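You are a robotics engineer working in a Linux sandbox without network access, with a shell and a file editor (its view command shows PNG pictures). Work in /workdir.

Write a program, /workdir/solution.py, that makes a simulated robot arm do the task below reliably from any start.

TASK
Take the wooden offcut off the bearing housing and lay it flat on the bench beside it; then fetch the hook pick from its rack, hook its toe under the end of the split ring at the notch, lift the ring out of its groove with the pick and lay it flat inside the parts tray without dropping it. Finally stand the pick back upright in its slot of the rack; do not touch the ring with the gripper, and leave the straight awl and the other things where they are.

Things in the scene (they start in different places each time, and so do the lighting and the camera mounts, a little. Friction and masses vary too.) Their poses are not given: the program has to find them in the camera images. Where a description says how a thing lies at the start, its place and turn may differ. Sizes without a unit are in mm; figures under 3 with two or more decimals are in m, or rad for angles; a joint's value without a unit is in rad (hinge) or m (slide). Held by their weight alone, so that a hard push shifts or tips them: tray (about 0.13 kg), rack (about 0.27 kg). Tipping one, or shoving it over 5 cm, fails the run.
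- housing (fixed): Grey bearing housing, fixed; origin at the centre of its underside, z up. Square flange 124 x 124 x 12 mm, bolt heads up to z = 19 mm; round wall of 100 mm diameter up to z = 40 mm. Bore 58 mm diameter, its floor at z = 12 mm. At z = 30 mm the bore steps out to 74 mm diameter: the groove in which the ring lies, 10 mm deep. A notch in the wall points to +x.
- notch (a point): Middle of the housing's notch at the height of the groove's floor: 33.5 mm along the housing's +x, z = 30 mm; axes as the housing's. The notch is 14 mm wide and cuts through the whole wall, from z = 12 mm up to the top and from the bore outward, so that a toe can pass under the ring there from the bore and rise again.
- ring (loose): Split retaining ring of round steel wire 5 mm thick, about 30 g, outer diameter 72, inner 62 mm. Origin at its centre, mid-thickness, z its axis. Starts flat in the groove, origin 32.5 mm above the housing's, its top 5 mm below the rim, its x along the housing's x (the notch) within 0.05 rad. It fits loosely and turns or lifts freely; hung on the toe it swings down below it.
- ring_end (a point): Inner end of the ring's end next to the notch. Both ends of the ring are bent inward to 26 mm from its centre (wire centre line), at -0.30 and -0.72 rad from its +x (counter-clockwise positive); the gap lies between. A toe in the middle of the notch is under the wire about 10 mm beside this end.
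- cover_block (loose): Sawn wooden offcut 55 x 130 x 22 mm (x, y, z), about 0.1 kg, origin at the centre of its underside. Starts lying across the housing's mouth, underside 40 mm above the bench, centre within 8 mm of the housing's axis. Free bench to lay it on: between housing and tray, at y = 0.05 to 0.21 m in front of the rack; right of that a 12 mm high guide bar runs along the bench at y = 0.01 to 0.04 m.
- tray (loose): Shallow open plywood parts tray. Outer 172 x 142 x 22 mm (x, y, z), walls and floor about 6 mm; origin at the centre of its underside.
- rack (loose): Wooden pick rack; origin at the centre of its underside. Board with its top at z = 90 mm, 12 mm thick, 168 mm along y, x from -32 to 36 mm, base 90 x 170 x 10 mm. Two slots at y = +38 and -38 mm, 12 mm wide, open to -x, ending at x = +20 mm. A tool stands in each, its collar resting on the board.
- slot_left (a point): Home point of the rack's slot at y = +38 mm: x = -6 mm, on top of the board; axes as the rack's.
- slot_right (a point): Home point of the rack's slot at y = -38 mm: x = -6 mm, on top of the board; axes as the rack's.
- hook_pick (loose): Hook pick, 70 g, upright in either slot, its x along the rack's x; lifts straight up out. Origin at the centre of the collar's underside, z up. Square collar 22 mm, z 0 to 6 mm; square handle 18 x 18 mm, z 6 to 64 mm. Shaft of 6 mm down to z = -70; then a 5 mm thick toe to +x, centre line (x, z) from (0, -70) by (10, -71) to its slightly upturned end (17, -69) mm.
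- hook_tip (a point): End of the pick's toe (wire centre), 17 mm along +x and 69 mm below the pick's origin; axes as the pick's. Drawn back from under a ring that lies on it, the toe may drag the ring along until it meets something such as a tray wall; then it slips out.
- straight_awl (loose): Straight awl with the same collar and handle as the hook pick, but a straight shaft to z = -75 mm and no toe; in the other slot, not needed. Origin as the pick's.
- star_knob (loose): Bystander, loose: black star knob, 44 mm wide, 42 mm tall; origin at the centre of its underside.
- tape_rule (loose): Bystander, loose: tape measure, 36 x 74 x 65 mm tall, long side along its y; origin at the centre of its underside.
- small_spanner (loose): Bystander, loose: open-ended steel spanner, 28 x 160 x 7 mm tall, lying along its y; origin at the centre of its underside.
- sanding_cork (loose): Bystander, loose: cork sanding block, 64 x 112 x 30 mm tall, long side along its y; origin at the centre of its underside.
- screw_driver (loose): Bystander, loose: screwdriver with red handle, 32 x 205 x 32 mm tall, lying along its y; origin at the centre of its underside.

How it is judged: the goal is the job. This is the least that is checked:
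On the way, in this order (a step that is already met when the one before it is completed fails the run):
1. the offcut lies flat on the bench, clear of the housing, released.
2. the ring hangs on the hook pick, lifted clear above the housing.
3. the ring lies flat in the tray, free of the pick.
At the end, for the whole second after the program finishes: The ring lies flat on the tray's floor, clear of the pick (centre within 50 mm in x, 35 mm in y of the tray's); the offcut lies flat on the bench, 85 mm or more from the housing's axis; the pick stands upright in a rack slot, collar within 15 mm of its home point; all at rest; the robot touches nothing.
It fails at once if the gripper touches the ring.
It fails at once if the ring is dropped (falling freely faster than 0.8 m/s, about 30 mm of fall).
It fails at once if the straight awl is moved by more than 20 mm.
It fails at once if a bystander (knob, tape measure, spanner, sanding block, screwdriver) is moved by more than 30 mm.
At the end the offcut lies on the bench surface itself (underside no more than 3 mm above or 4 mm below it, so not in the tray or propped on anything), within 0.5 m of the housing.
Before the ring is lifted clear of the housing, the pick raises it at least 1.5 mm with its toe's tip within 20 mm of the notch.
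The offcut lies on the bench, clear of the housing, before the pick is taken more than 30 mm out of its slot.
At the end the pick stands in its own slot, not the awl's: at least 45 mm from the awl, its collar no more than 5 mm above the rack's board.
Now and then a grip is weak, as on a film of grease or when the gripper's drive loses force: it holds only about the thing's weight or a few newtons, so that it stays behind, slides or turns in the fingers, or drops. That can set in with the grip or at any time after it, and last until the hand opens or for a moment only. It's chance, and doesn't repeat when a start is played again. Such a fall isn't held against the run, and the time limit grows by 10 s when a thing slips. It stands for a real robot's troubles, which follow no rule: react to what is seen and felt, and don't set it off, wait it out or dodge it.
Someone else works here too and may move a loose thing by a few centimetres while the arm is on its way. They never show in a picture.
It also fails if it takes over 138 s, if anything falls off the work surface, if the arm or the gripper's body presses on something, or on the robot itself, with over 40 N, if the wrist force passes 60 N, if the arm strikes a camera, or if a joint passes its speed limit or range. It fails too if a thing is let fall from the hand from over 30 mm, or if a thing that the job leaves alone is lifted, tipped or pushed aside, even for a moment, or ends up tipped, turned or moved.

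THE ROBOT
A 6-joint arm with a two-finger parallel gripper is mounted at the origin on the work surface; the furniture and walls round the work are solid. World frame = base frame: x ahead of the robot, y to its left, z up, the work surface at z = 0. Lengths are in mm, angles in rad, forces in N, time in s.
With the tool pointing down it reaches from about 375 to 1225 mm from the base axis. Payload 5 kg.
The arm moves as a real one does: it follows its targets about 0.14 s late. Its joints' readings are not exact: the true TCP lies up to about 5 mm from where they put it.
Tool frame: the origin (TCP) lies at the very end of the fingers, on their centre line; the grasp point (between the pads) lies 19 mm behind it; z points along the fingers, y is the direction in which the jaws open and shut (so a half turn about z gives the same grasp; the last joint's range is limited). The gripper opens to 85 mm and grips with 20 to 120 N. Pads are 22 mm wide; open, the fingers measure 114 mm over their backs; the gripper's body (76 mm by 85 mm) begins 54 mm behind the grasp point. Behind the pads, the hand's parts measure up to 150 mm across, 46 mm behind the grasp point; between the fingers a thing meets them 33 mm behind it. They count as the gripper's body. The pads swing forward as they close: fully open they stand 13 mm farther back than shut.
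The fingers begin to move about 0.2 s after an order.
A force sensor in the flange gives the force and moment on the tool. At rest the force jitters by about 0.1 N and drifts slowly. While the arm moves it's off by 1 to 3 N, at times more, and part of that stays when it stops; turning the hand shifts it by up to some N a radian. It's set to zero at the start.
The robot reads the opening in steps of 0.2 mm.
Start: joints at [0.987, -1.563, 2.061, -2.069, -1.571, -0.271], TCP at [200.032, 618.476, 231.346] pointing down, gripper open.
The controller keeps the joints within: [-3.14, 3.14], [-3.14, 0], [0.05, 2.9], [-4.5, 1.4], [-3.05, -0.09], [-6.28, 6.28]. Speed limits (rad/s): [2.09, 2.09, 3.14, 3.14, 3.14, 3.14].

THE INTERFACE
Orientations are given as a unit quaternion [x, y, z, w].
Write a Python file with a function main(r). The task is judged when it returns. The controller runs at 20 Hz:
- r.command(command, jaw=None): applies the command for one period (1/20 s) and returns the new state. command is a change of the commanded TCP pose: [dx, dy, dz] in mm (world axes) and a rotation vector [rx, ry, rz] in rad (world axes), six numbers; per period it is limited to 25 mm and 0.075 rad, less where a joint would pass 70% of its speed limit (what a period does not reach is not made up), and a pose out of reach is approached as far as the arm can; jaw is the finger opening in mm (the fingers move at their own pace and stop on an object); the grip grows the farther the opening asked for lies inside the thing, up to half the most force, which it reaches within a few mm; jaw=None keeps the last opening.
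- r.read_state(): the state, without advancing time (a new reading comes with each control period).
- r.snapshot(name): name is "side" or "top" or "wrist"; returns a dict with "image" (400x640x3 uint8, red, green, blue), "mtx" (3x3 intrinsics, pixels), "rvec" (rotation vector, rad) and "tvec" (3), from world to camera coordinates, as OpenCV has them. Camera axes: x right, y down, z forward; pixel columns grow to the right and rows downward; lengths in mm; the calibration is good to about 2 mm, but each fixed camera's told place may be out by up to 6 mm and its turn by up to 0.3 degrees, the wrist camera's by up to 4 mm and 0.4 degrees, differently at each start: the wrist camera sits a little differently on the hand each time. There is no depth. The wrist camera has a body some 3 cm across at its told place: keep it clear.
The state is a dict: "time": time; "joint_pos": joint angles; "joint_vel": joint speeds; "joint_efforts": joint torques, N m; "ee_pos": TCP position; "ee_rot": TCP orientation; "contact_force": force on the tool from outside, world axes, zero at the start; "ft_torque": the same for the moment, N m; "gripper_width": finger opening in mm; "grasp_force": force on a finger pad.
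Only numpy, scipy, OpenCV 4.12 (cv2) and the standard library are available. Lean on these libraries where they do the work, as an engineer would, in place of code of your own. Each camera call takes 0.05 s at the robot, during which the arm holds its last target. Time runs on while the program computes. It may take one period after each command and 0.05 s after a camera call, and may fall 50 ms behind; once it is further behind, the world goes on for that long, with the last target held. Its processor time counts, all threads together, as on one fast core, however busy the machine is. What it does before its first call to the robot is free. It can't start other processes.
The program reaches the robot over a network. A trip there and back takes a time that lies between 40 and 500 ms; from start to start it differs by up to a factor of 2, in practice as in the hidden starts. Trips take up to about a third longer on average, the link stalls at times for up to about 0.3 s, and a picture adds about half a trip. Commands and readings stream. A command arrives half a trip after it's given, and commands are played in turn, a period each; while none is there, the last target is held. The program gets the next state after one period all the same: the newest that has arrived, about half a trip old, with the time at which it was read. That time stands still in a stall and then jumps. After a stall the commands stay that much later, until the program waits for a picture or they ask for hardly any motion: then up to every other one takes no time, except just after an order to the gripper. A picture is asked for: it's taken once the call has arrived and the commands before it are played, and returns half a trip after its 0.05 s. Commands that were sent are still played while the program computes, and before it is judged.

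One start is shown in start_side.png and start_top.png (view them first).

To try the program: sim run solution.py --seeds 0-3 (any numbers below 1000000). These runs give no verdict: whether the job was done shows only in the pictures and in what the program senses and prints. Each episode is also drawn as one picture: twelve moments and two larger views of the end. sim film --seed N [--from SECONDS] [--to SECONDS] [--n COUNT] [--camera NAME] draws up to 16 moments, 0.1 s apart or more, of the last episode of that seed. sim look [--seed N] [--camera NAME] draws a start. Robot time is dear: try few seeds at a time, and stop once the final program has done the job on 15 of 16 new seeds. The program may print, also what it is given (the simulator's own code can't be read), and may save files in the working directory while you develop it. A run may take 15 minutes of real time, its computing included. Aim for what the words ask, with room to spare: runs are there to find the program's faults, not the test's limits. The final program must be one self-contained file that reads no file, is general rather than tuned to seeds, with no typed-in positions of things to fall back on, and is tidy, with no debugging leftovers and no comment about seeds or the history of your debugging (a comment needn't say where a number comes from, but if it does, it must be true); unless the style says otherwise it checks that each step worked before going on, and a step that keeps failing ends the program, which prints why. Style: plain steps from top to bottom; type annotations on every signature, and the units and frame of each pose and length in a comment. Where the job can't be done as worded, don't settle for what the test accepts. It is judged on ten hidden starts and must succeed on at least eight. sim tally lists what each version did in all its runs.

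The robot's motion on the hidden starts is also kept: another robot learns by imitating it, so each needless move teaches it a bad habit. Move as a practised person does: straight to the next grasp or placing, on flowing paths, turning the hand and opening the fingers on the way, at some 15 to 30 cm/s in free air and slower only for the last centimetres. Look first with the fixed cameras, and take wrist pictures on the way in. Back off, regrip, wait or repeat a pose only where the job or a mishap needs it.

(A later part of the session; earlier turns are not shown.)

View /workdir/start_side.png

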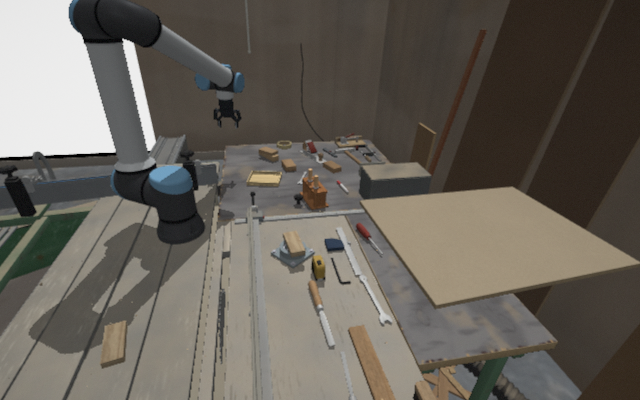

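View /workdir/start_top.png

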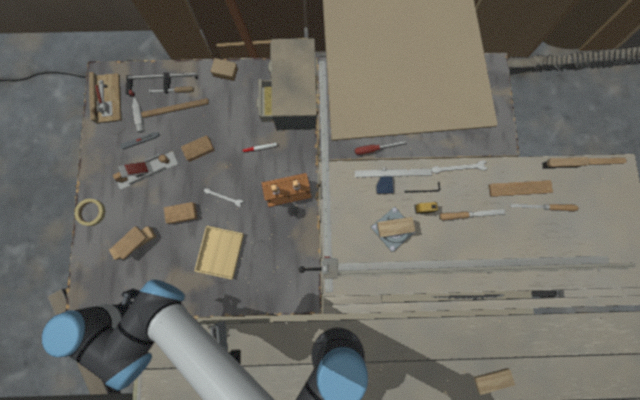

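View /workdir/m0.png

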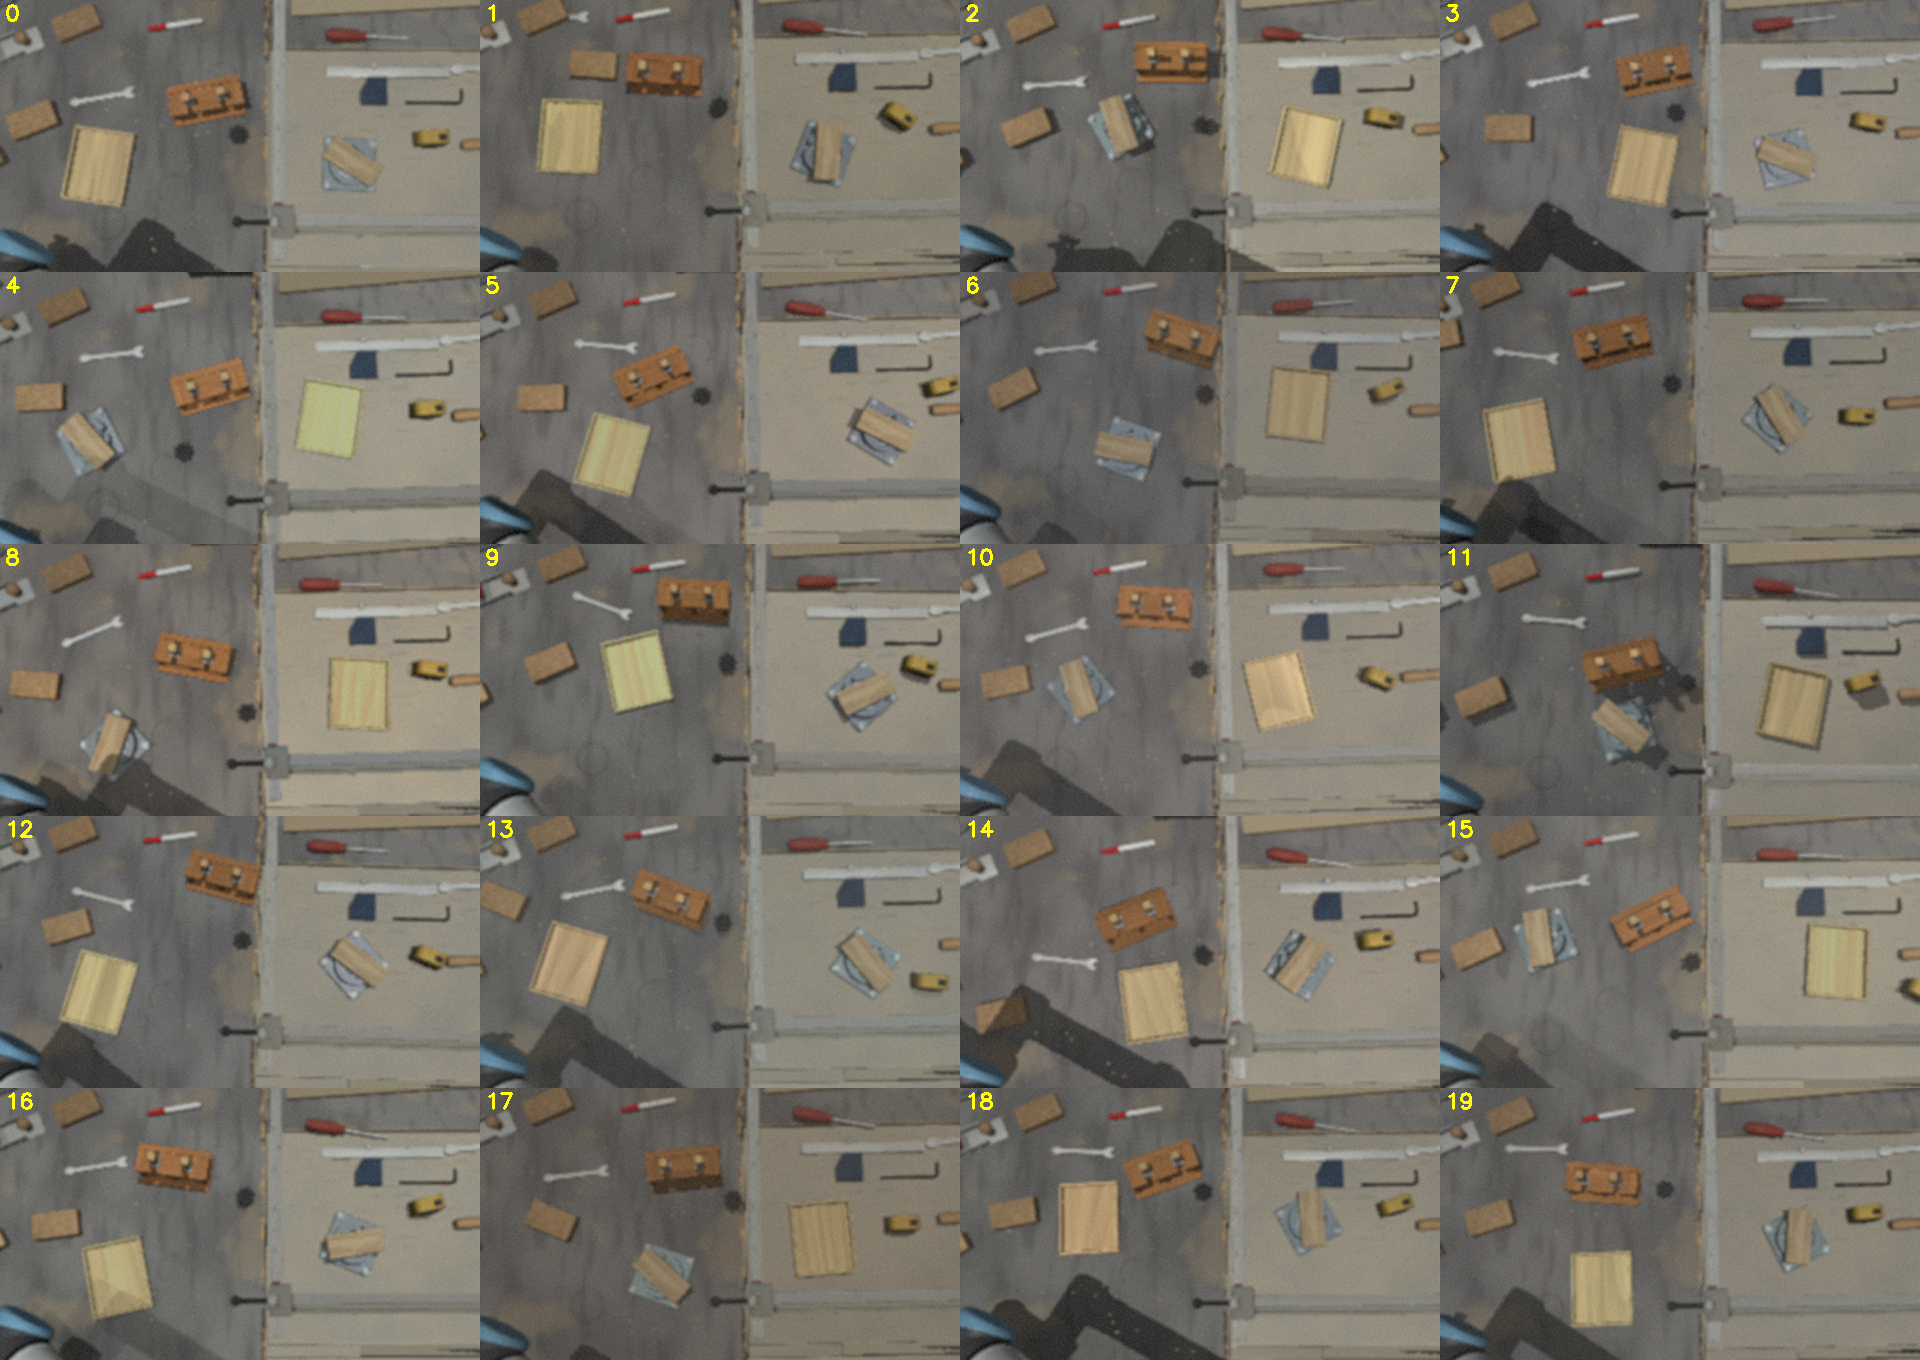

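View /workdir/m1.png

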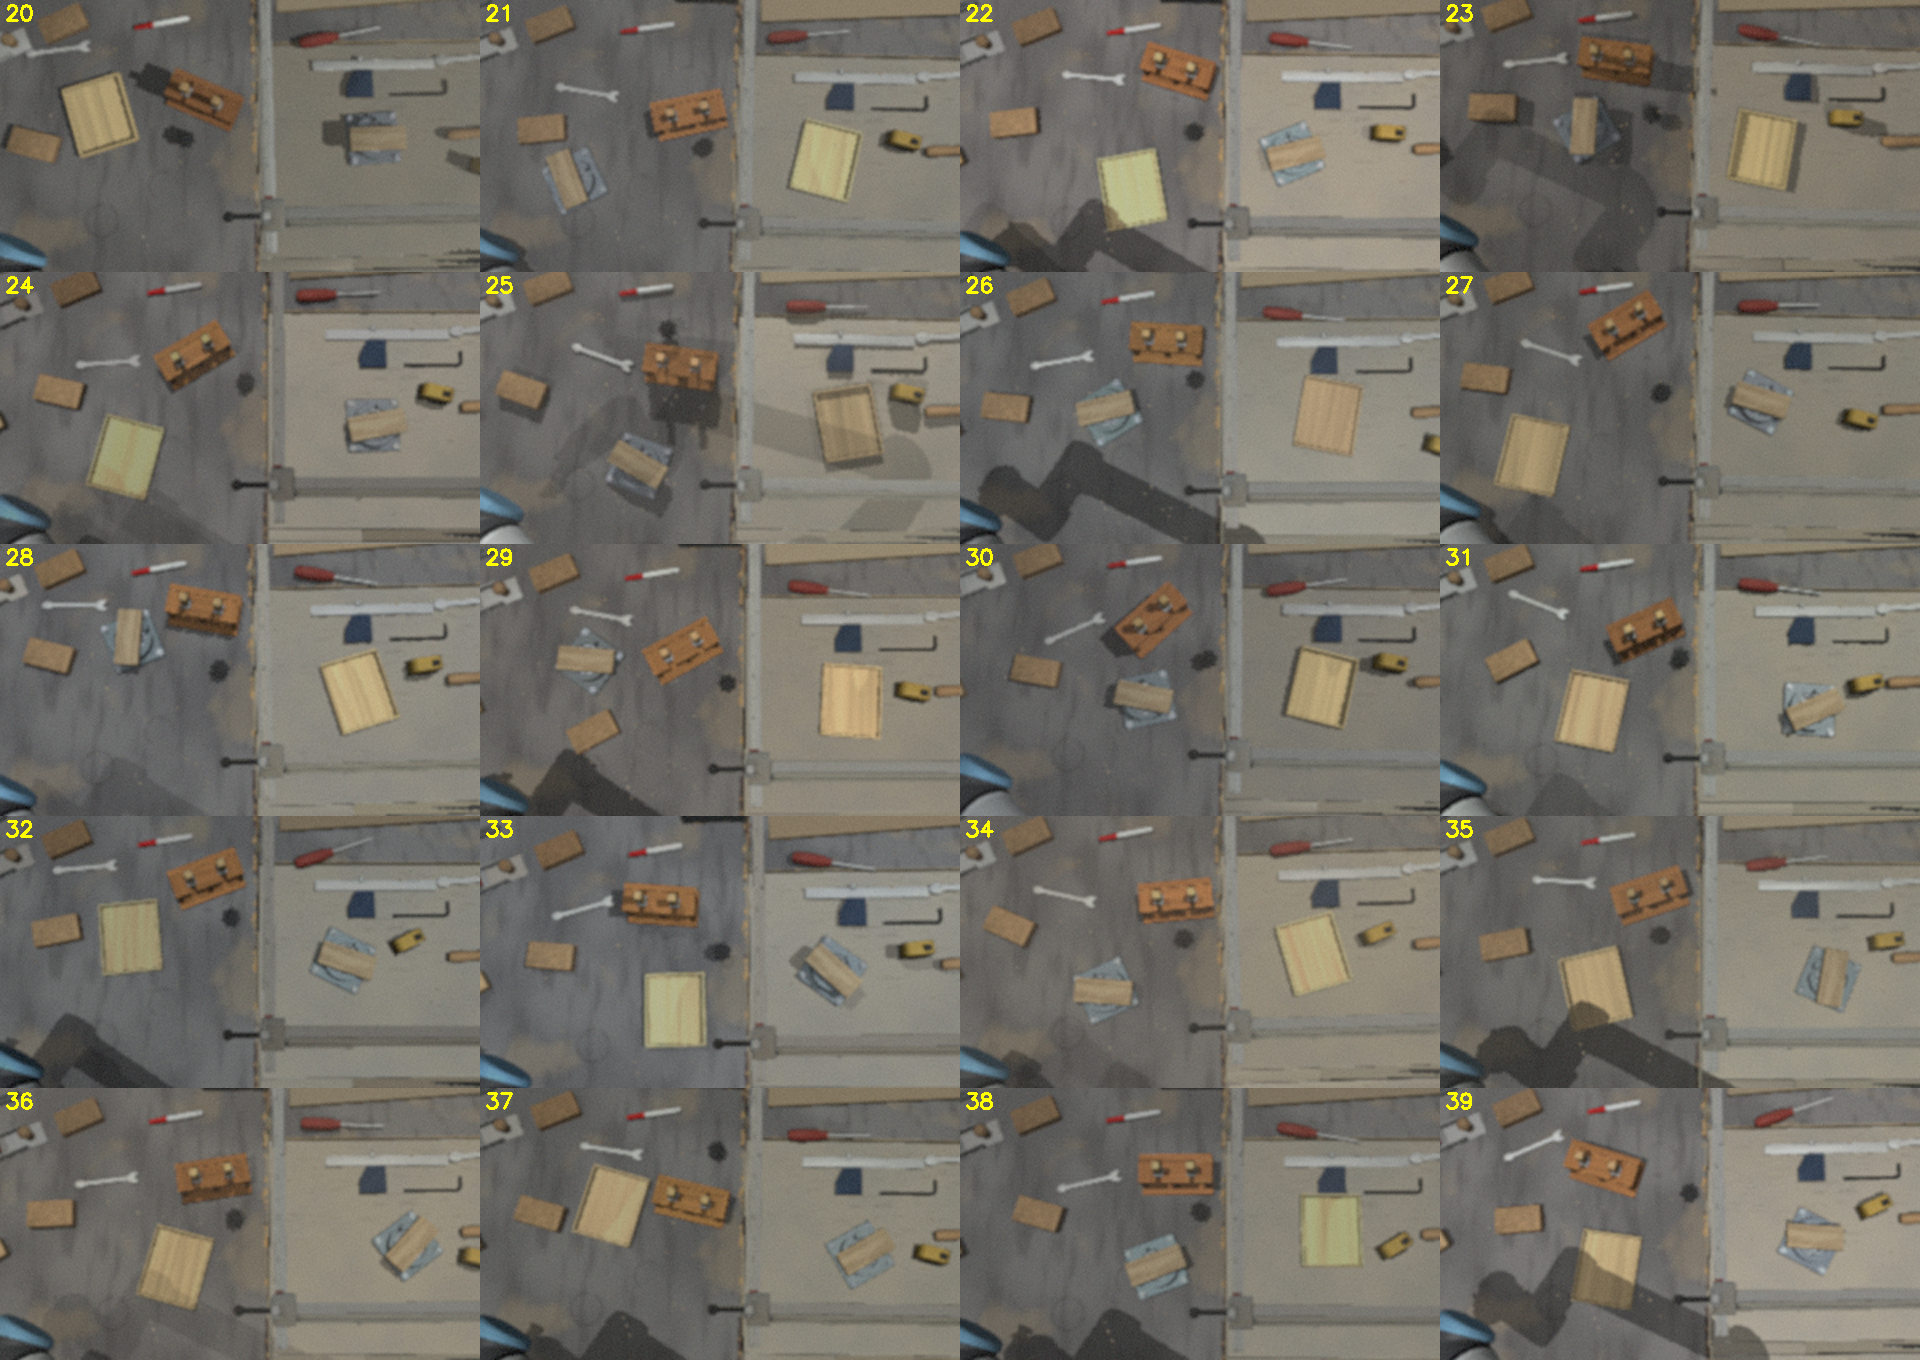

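```bash
cd /workdir; mkdir -p data; cat > grab.py <<'E'
import pickle, time, os, numpy as np
def main(r):
    out={}
    s=r.read_state(); print(s)
    for n in ("top","side","wrist"):
        out[n]=r.snapshot(n); print(n, r.read_state()["time"])
    out["state"]=r.read_state()
    k=0
    while os.path.exists(f"data/start_{k}.pkl"): k+=1
    pickle.dump(out,open(f"data/start_{k}.pkl","wb"))
    print(k)
E
sim run grab.py --seeds 0; python3 -c "
import pickle,cv2,numpy as np
from scipy.spatial.transform import Rotation as R
np.set_printoptions(precision=3,suppress=True)
d=pickle.load(open('data/start_0.pkl','rb'))
for n in ('top','side','wrist'):
  c=d[n];Rm=cv2.Rodrigues(np.array(c['rvec']))[0];C=-Rm.T@np.ravel(c['tvec']);print(n,c.keys(),c['mtx'],Rm,C)
s=d['state'];T=R.from_quat(s['ee_rot']).as_matrix();print(T, T.T@(C-s['ee_pos']), T.T@Rm.T)
"
```

```text
seed 0: ran (2.77 s)
  peaks (forces smoothed over 0.04 s; joint_speed as a share of its limit): {'wrist_N': 0.03, 'joint_speed': 0.0}
  printed:
    {'time': 0.0, 'joint_pos': array([ 0.98699599, -1.56330202,  2.06120759, -2.06879853, -1.5707995 ,
           -0.27101066]), 'joint_vel': array([ 1.77424083e-03, -1.04622001e-03, -3.33676396e-03, -1.50643138e-03,
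           -2.79691789e-03,  8.64908608e-06]), 'joint_efforts': array([ 7.05635870e-03, -4.19745007e+01, -4.13607546e+01, -4.11646749e+00,
            1.96195799e-03,  4.16784916e-03]), 'ee_pos': array([200.03214971, 618.47137859, 231.34252052]), 'ee_rot': array([ 8.08614293e-01,  5.88339122e-01,  4.58102480e-05, -1.54420476e-05]), 'contact_force': array([0., 0., 0.]), 'ft_torque': array([-7.29587971e-05, -1.02655358e-03,  6.20972939e-04]), 'grasp_force': 0.0, 'gripper_width': 85.355}
    top 0.3583
    side 0.8417
    wrist 1.3167
    0
1 run
top dict_keys(['image', 'mtx', 'rvec', 'tvec']) [[360.925   0.    318.729]
 [  0.    360.925 194.633]
 [  0.      0.      1.   ]] [[ 0.003 -1.     0.002]
 [-0.985 -0.003 -0.171]
 [ 0.171 -0.002 -0.985]] [ 349.906   86.327 1376.854]
side dict_keys(['image', 'mtx', 'rvec', 'tvec']) [[336.458   0.    313.037]
 [  0.    336.458 200.138]
 [  0.      0.      1.   ]] [[ 0.981 -0.193 -0.021]
 [-0.111 -0.473 -0.874]
 [ 0.159  0.86  -0.485]] [  314.537 -1247.045   820.327]
wrist dict_keys(['image', 'mtx', 'rvec', 'tvec']) [[356.13    0.    322.56 ]
 [  0.    356.13  199.027]
 [  0.      0.      1.   ]] [[ 0.952 -0.307  0.   ]
 [-0.293 -0.906  0.304]
 [-0.093 -0.29  -0.953]] [220.839 693.519 373.299]
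[[ 0.308  0.951  0.   ]
 [ 0.951 -0.308  0.   ]
 [ 0.     0.    -1.   ]] [  77.817   -3.291 -141.952] [[ 0.    -0.952 -0.305]
 [ 1.     0.     0.001]
 [-0.    -0.305  0.952]]
```

```bash
cd /workdir; cat > dev.py <<'E'
import pickle,cv2,numpy as np
np.set_printoptions(precision=2,suppress=True,linewidth=150)
def load(p): return pickle.load(open(p,'rb'))
def proj(c,P):
    R=cv2.Rodrigues(np.array(c['rvec'],float))[0]; q=(np.asarray(P,float)@R.T+np.ravel(c['tvec']))@np.array(c['mtx']).T
    return q[...,:2]/q[...,2:]
def rect(c,z,x0=200,x1=1000,y0=-450,y1=650,s=1.0):
    X,Y=np.meshgrid(np.arange(x1,x0,-s),np.arange(y1,y0,-s),indexing='ij')
    uv=proj(c,np.stack([X,Y,0*X+z],-1)).astype(np.float32)
    im=cv2.remap(c['image'],uv[...,0],uv[...,1],cv2.INTER_CUBIC)[...,::-1].copy()
    for x in range(x0,x1,100): cv2.line(im,(0,int((x1-x)/s)),(15,int((x1-x)/s)),(0,255,255));cv2.putText(im,str(x),(16,int((x1-x)/s)+4),0,.4,(0,255,255))
    for y in range(-400,y1,100): cv2.line(im,(int((y1-y)/s),0),(int((y1-y)/s),15),(0,255,255));cv2.putText(im,str(y),(int((y1-y)/s)-10,28),0,.4,(0,255,255))
    return im
def grid(ims,n):
    ims=list(ims)
    while len(ims)%n: ims.append(ims[0]*0)
    return np.vstack([np.hstack(ims[i:i+n]) for i in range(0,len(ims),n)])
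E
python3 -c "
from dev import *
d=load('data/start_0.pkl');cv2.imwrite('m.png',np.vstack([rect(d['top'],0),rect(d['side'],0)]))"
```

View /workdir/m.png

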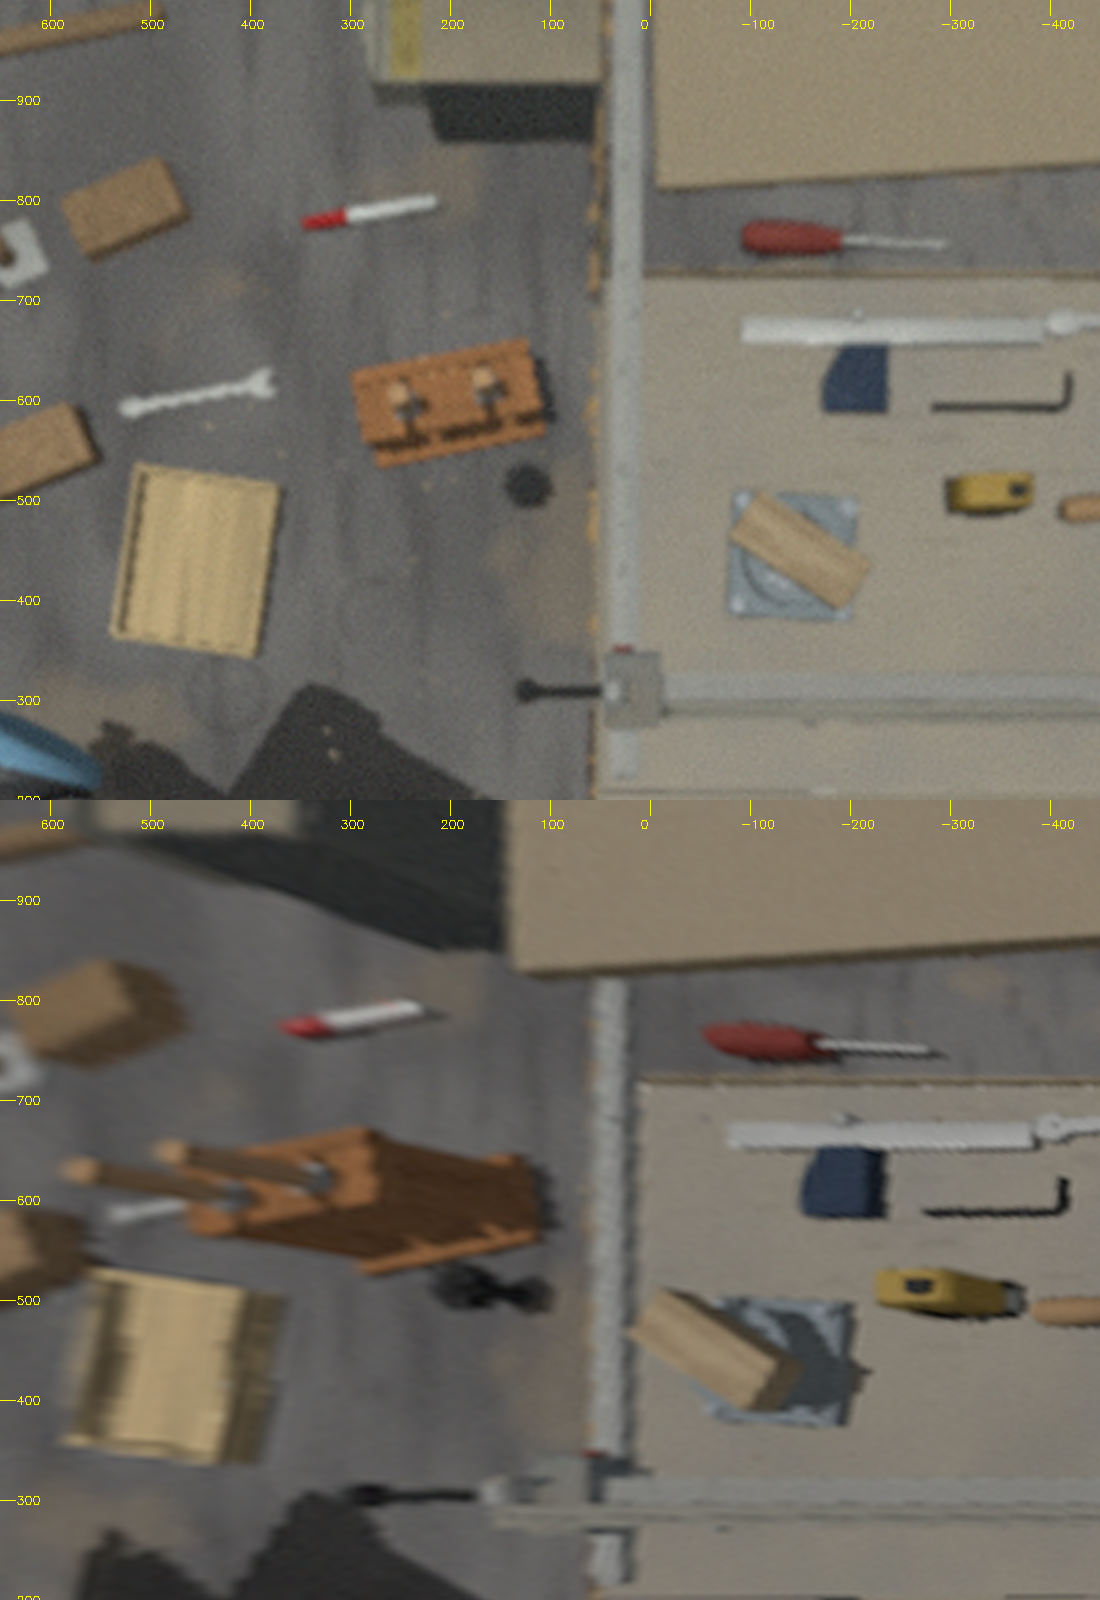

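```bash
cd /workdir; cat > explore.py <<'E'
import pickle, numpy as np
from scipy.spatial.transform import Rotation as Ro
F=np.diag([1.,-1,-1])
def rot(p): return Ro.from_euler('ZY',[p[3],p[4]]).as_matrix()@F
def main(r):
    s=r.read_state(); T=Ro.from_quat(s['ee_rot']).as_matrix()
    cur=[np.r_[s['ee_pos'],np.arctan2(T[1,0],T[0,0]),0]]
    log=[];pics=[]
    def go(*p,jaw=None,v=250):
        p=np.array(list(p)+[0]*(5-len(p)),float);a=cur[0]
        n=int(max(np.linalg.norm(p[:3]-a[:3])/v*1.5,np.abs(p[3:]-a[3:]).max()/1.2*1.5,.4)*20)+1
        q=a
        for i in range(1,n+1):
            u=i/n;u=u*u*(3-2*u);b=a+(p-a)*u
            log.append((b,r.command(np.r_[b[:3]-q[:3],Ro.from_matrix(rot(b)@rot(q).T).as_rotvec()],jaw)));q=b
        cur[0]=p
    def wait(n,jaw=None):
        for i in range(n): log.append((cur[0],r.command(np.zeros(6),jaw)))
    def snap(n='wrist'):
        c=r.snapshot(n);c['cmd']=cur[0];c['state']=r.read_state();c['name']=n;pics.append(c)
    snap()
    go(500,200,260,0.2);snap();wait(4);snap()
    go(446,-137,150,0.95-np.pi/2-0.35+0.35+1.57);wait(4);snap()
    go(446,-137,100,0.95);wait(4);snap()
    go(446,-137,48,0.95,v=100);wait(4);snap()
    wait(20,40);snap()
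    go(446,-137,120,0.95);snap()
    go(410,200,120,0.95);go(410,200,10,0.95,v=100);wait(15,85);snap();go(410,200,130,0.95)
    go(446,-137,130,0.0);wait(4);snap()
    go(446,-137,90,-1.57);wait(4);snap()
    go(446,-137,220,-1.57)
    go(480,190,220,0.2);wait(4);snap()
    go(400,170,150,0.2);wait(4);snap()
    go(400,170,150,0.2,-0.6);wait(4);snap()
    go(500,190,230,0.2,-0.4);wait(4);snap()
    go(590,196,230,0.2);wait(4);snap()
    go(560,196,200,0.2+1.57);wait(4);snap()
    go(510,186,200,0.2+1.57);wait(4);snap()
    go(560,196,200,0.2+3.14);wait(4);snap()
    go(560,196,200,0.2+3.14);wait(20,0);snap();wait(20,40);snap()
    pickle.dump((log,pics),open('data/ex0.pkl','wb'))
E
sim run explore.py --seeds 0; python3 -c "
from dev import *
log,p=load('data/ex0.pkl')
ims=[c['image'][...,::-1].copy() for c in p]
for j,i in enumerate(ims): cv2.putText(i,str(j),(5,20),0,0.7,(0,255,255),2)
cv2.imwrite('m0.png',grid(ims[:12],3));cv2.imwrite('m1.png',grid(ims[12:],3))
from scipy.spatial.transform import Rotation as R
for c in p:
  s=c['state'];Rm=cv2.Rodrigues(np.array(c['rvec']))[0];C=-Rm.T@np.ravel(c['tvec']);T=R.from_quat(s['ee_rot']).as_matrix();print(s['time'],c['cmd'],s['ee_pos'],T.T@(C-s['ee_pos']),R.from_matrix(T.T@Rm.T).as_rotvec()*57.3,s['gripper_width'],s['grasp_force'],s['contact_force'])
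"
```

View /workdir/m0.png

View /workdir/m1.png

```text
seed 0: ran (45.04 s)
  peaks (forces smoothed over 0.04 s; joint_speed as a share of its limit): {'wrist_N': 17.48, 'joint_speed': 0.41}
seed 0 drawn, picture: /workdir/pics/film_2_0.png
1 run
0.3583 [200.03 618.47 231.34   1.26   0.  ] [200.03 618.48 231.35] [  77.82   -3.29 -141.94] [-13.94 -13.9   89.2 ] 85.355 0.0 [ 0.04 -0.48  0.  ]
3.975 [500.  200.  260.    0.2   0. ] [499.89 200.16 259.99] [  76.47   -6.85 -141.76] [-13.97 -13.83  88.81] 85.355 0.0 [ 8.49 -7.35 -0.01]
4.675 [500.  200.  260.    0.2   0. ] [500.   200.01 260.01] [  77.82   -3.29 -141.94] [-13.94 -13.9   89.2 ] 85.355 0.0 [ 8.33 -6.87 -0.33]
7.5917 [ 446.   -137.    150.      0.95    0.  ] [ 446.   -136.98  150.  ] [  78.07   -3.34 -142.03] [-13.93 -13.91  89.25] 85.355 0.0 [ 3.5  -0.89 -0.03]
8.7417 [ 446.   -137.    100.      0.95    0.  ] [ 445.99 -136.99  100.03] [  77.81   -3.35 -142.46] [-13.92 -13.91  89.2 ] 85.355 0.0 [ 3.12 -1.2   0.31]
10.2583 [ 446.   -137.     48.      0.95    0.  ] [ 445.99 -136.99   48.01] [  77.81   -3.32 -142.19] [-13.93 -13.9   89.2 ] 85.355 0.0 [ 3.04 -0.93  0.33]
11.7667 [ 446.   -137.     48.      0.95    0.  ] [ 446.61 -137.47   48.59] [  77.82   -3.29 -141.95] [-13.94 -13.9   89.2 ] 53.535 60.33440351486206 [ 2.33 -0.18 12.53]
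12.7167 [ 446.   -137.    120.      0.95    0.  ] [ 446.2  -137.12  118.99] [  77.79   -3.02 -126.69] [-13.91 -13.92  89.2 ] 53.535 62.581114768981934 [ 3.04 -1.06 -1.47]
17.7167 [410.   200.    10.     0.95   0.  ] [409.99 200.01  10.  ] [  77.82   -3.28 -141.95] [-13.94 -13.9   89.2 ] 84.925 0.0 [ 3.05 -0.78  0.15]
21.2417 [ 446. -137.  130.    0.    0.] [ 445.99 -136.98  130.  ] [  77.8    -3.66 -141.95] [-13.95 -13.89  89.15] 84.925 0.0 [ 9.08 -9.43  0.08]
23.95 [ 446.   -137.     90.     -1.57    0.  ] [ 446.   -136.99   90.  ] [  77.81   -3.43 -141.98] [-13.95 -13.88  89.09] 84.925 0.0 [ -0.59 -22.57   0.16]
27.8083 [480.  190.  220.    0.2   0. ] [479.99 189.95 219.99] [  77.5    -1.72 -141.96] [-13.91 -13.95  89.56] 84.925 0.0 [ 8.75 -7.69  0.06]
29.275 [400.  170.  150.    0.2   0. ] [400.09 170.04 150.09] [  79.79   -3.4  -143.58] [-13.95 -13.91  89.2 ] 84.925 0.0 [ 8.89 -7.6   0.07]
30.825 [400.  170.  150.    0.2  -0.6] [399.98 170.   149.97] [  78.34   -3.26 -141.54] [-14.13 -14.09  89.18] 84.925 0.0 [ 7.67 -7.74  6.84]
32.325 [500.  190.  230.    0.2  -0.4] [499.98 190.   229.98] [  77.1    -3.25 -141.98] [-13.87 -13.82  89.2 ] 84.925 0.0 [ 7.82 -7.6   4.34]
33.575 [590.  196.  230.    0.2   0. ] [590.   196.   229.98] [  76.44   -3.3  -142.4 ] [-13.72 -13.68  89.23] 84.925 0.0 [ 8.6  -7.15 -0.1 ]
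36.2917 [560.   196.   200.     1.77   0.  ] [560.   196.01 200.  ] [  77.82   -3.12 -141.97] [-13.93 -13.91  89.31] 84.925 0.0 [-5.33 -0.27  0.35]
37.4417 [510.   186.   200.     1.77   0.  ] [510.05 186.01 200.02] [  77.85   -2.55 -141.98] [-13.94 -13.89  89.2 ] 84.925 0.0 [-5.56 -0.48  0.12]
40.1417 [560.   196.   200.     3.34   0.  ] [560. 196. 200.] [  77.87   -3.15 -141.94] [-13.93 -13.91  89.31] 84.925 0.0 [-13.18 -14.84   0.01]
42.0917 [560.   196.   200.     3.34   0.  ] [560.   196.01 199.99] [  77.82   -3.29 -141.95] [-13.94 -13.9   89.2 ] 0.0 0.0 [-13.18 -14.68  -0.32]
43.6 [560.   196.   200.     3.34   0.  ] [560. 196. 200.] [  77.82   -3.29 -141.94] [-13.94 -13.9   89.2 ] 39.989999999999995 0.0 [-13.51 -14.73  -0.01]
```

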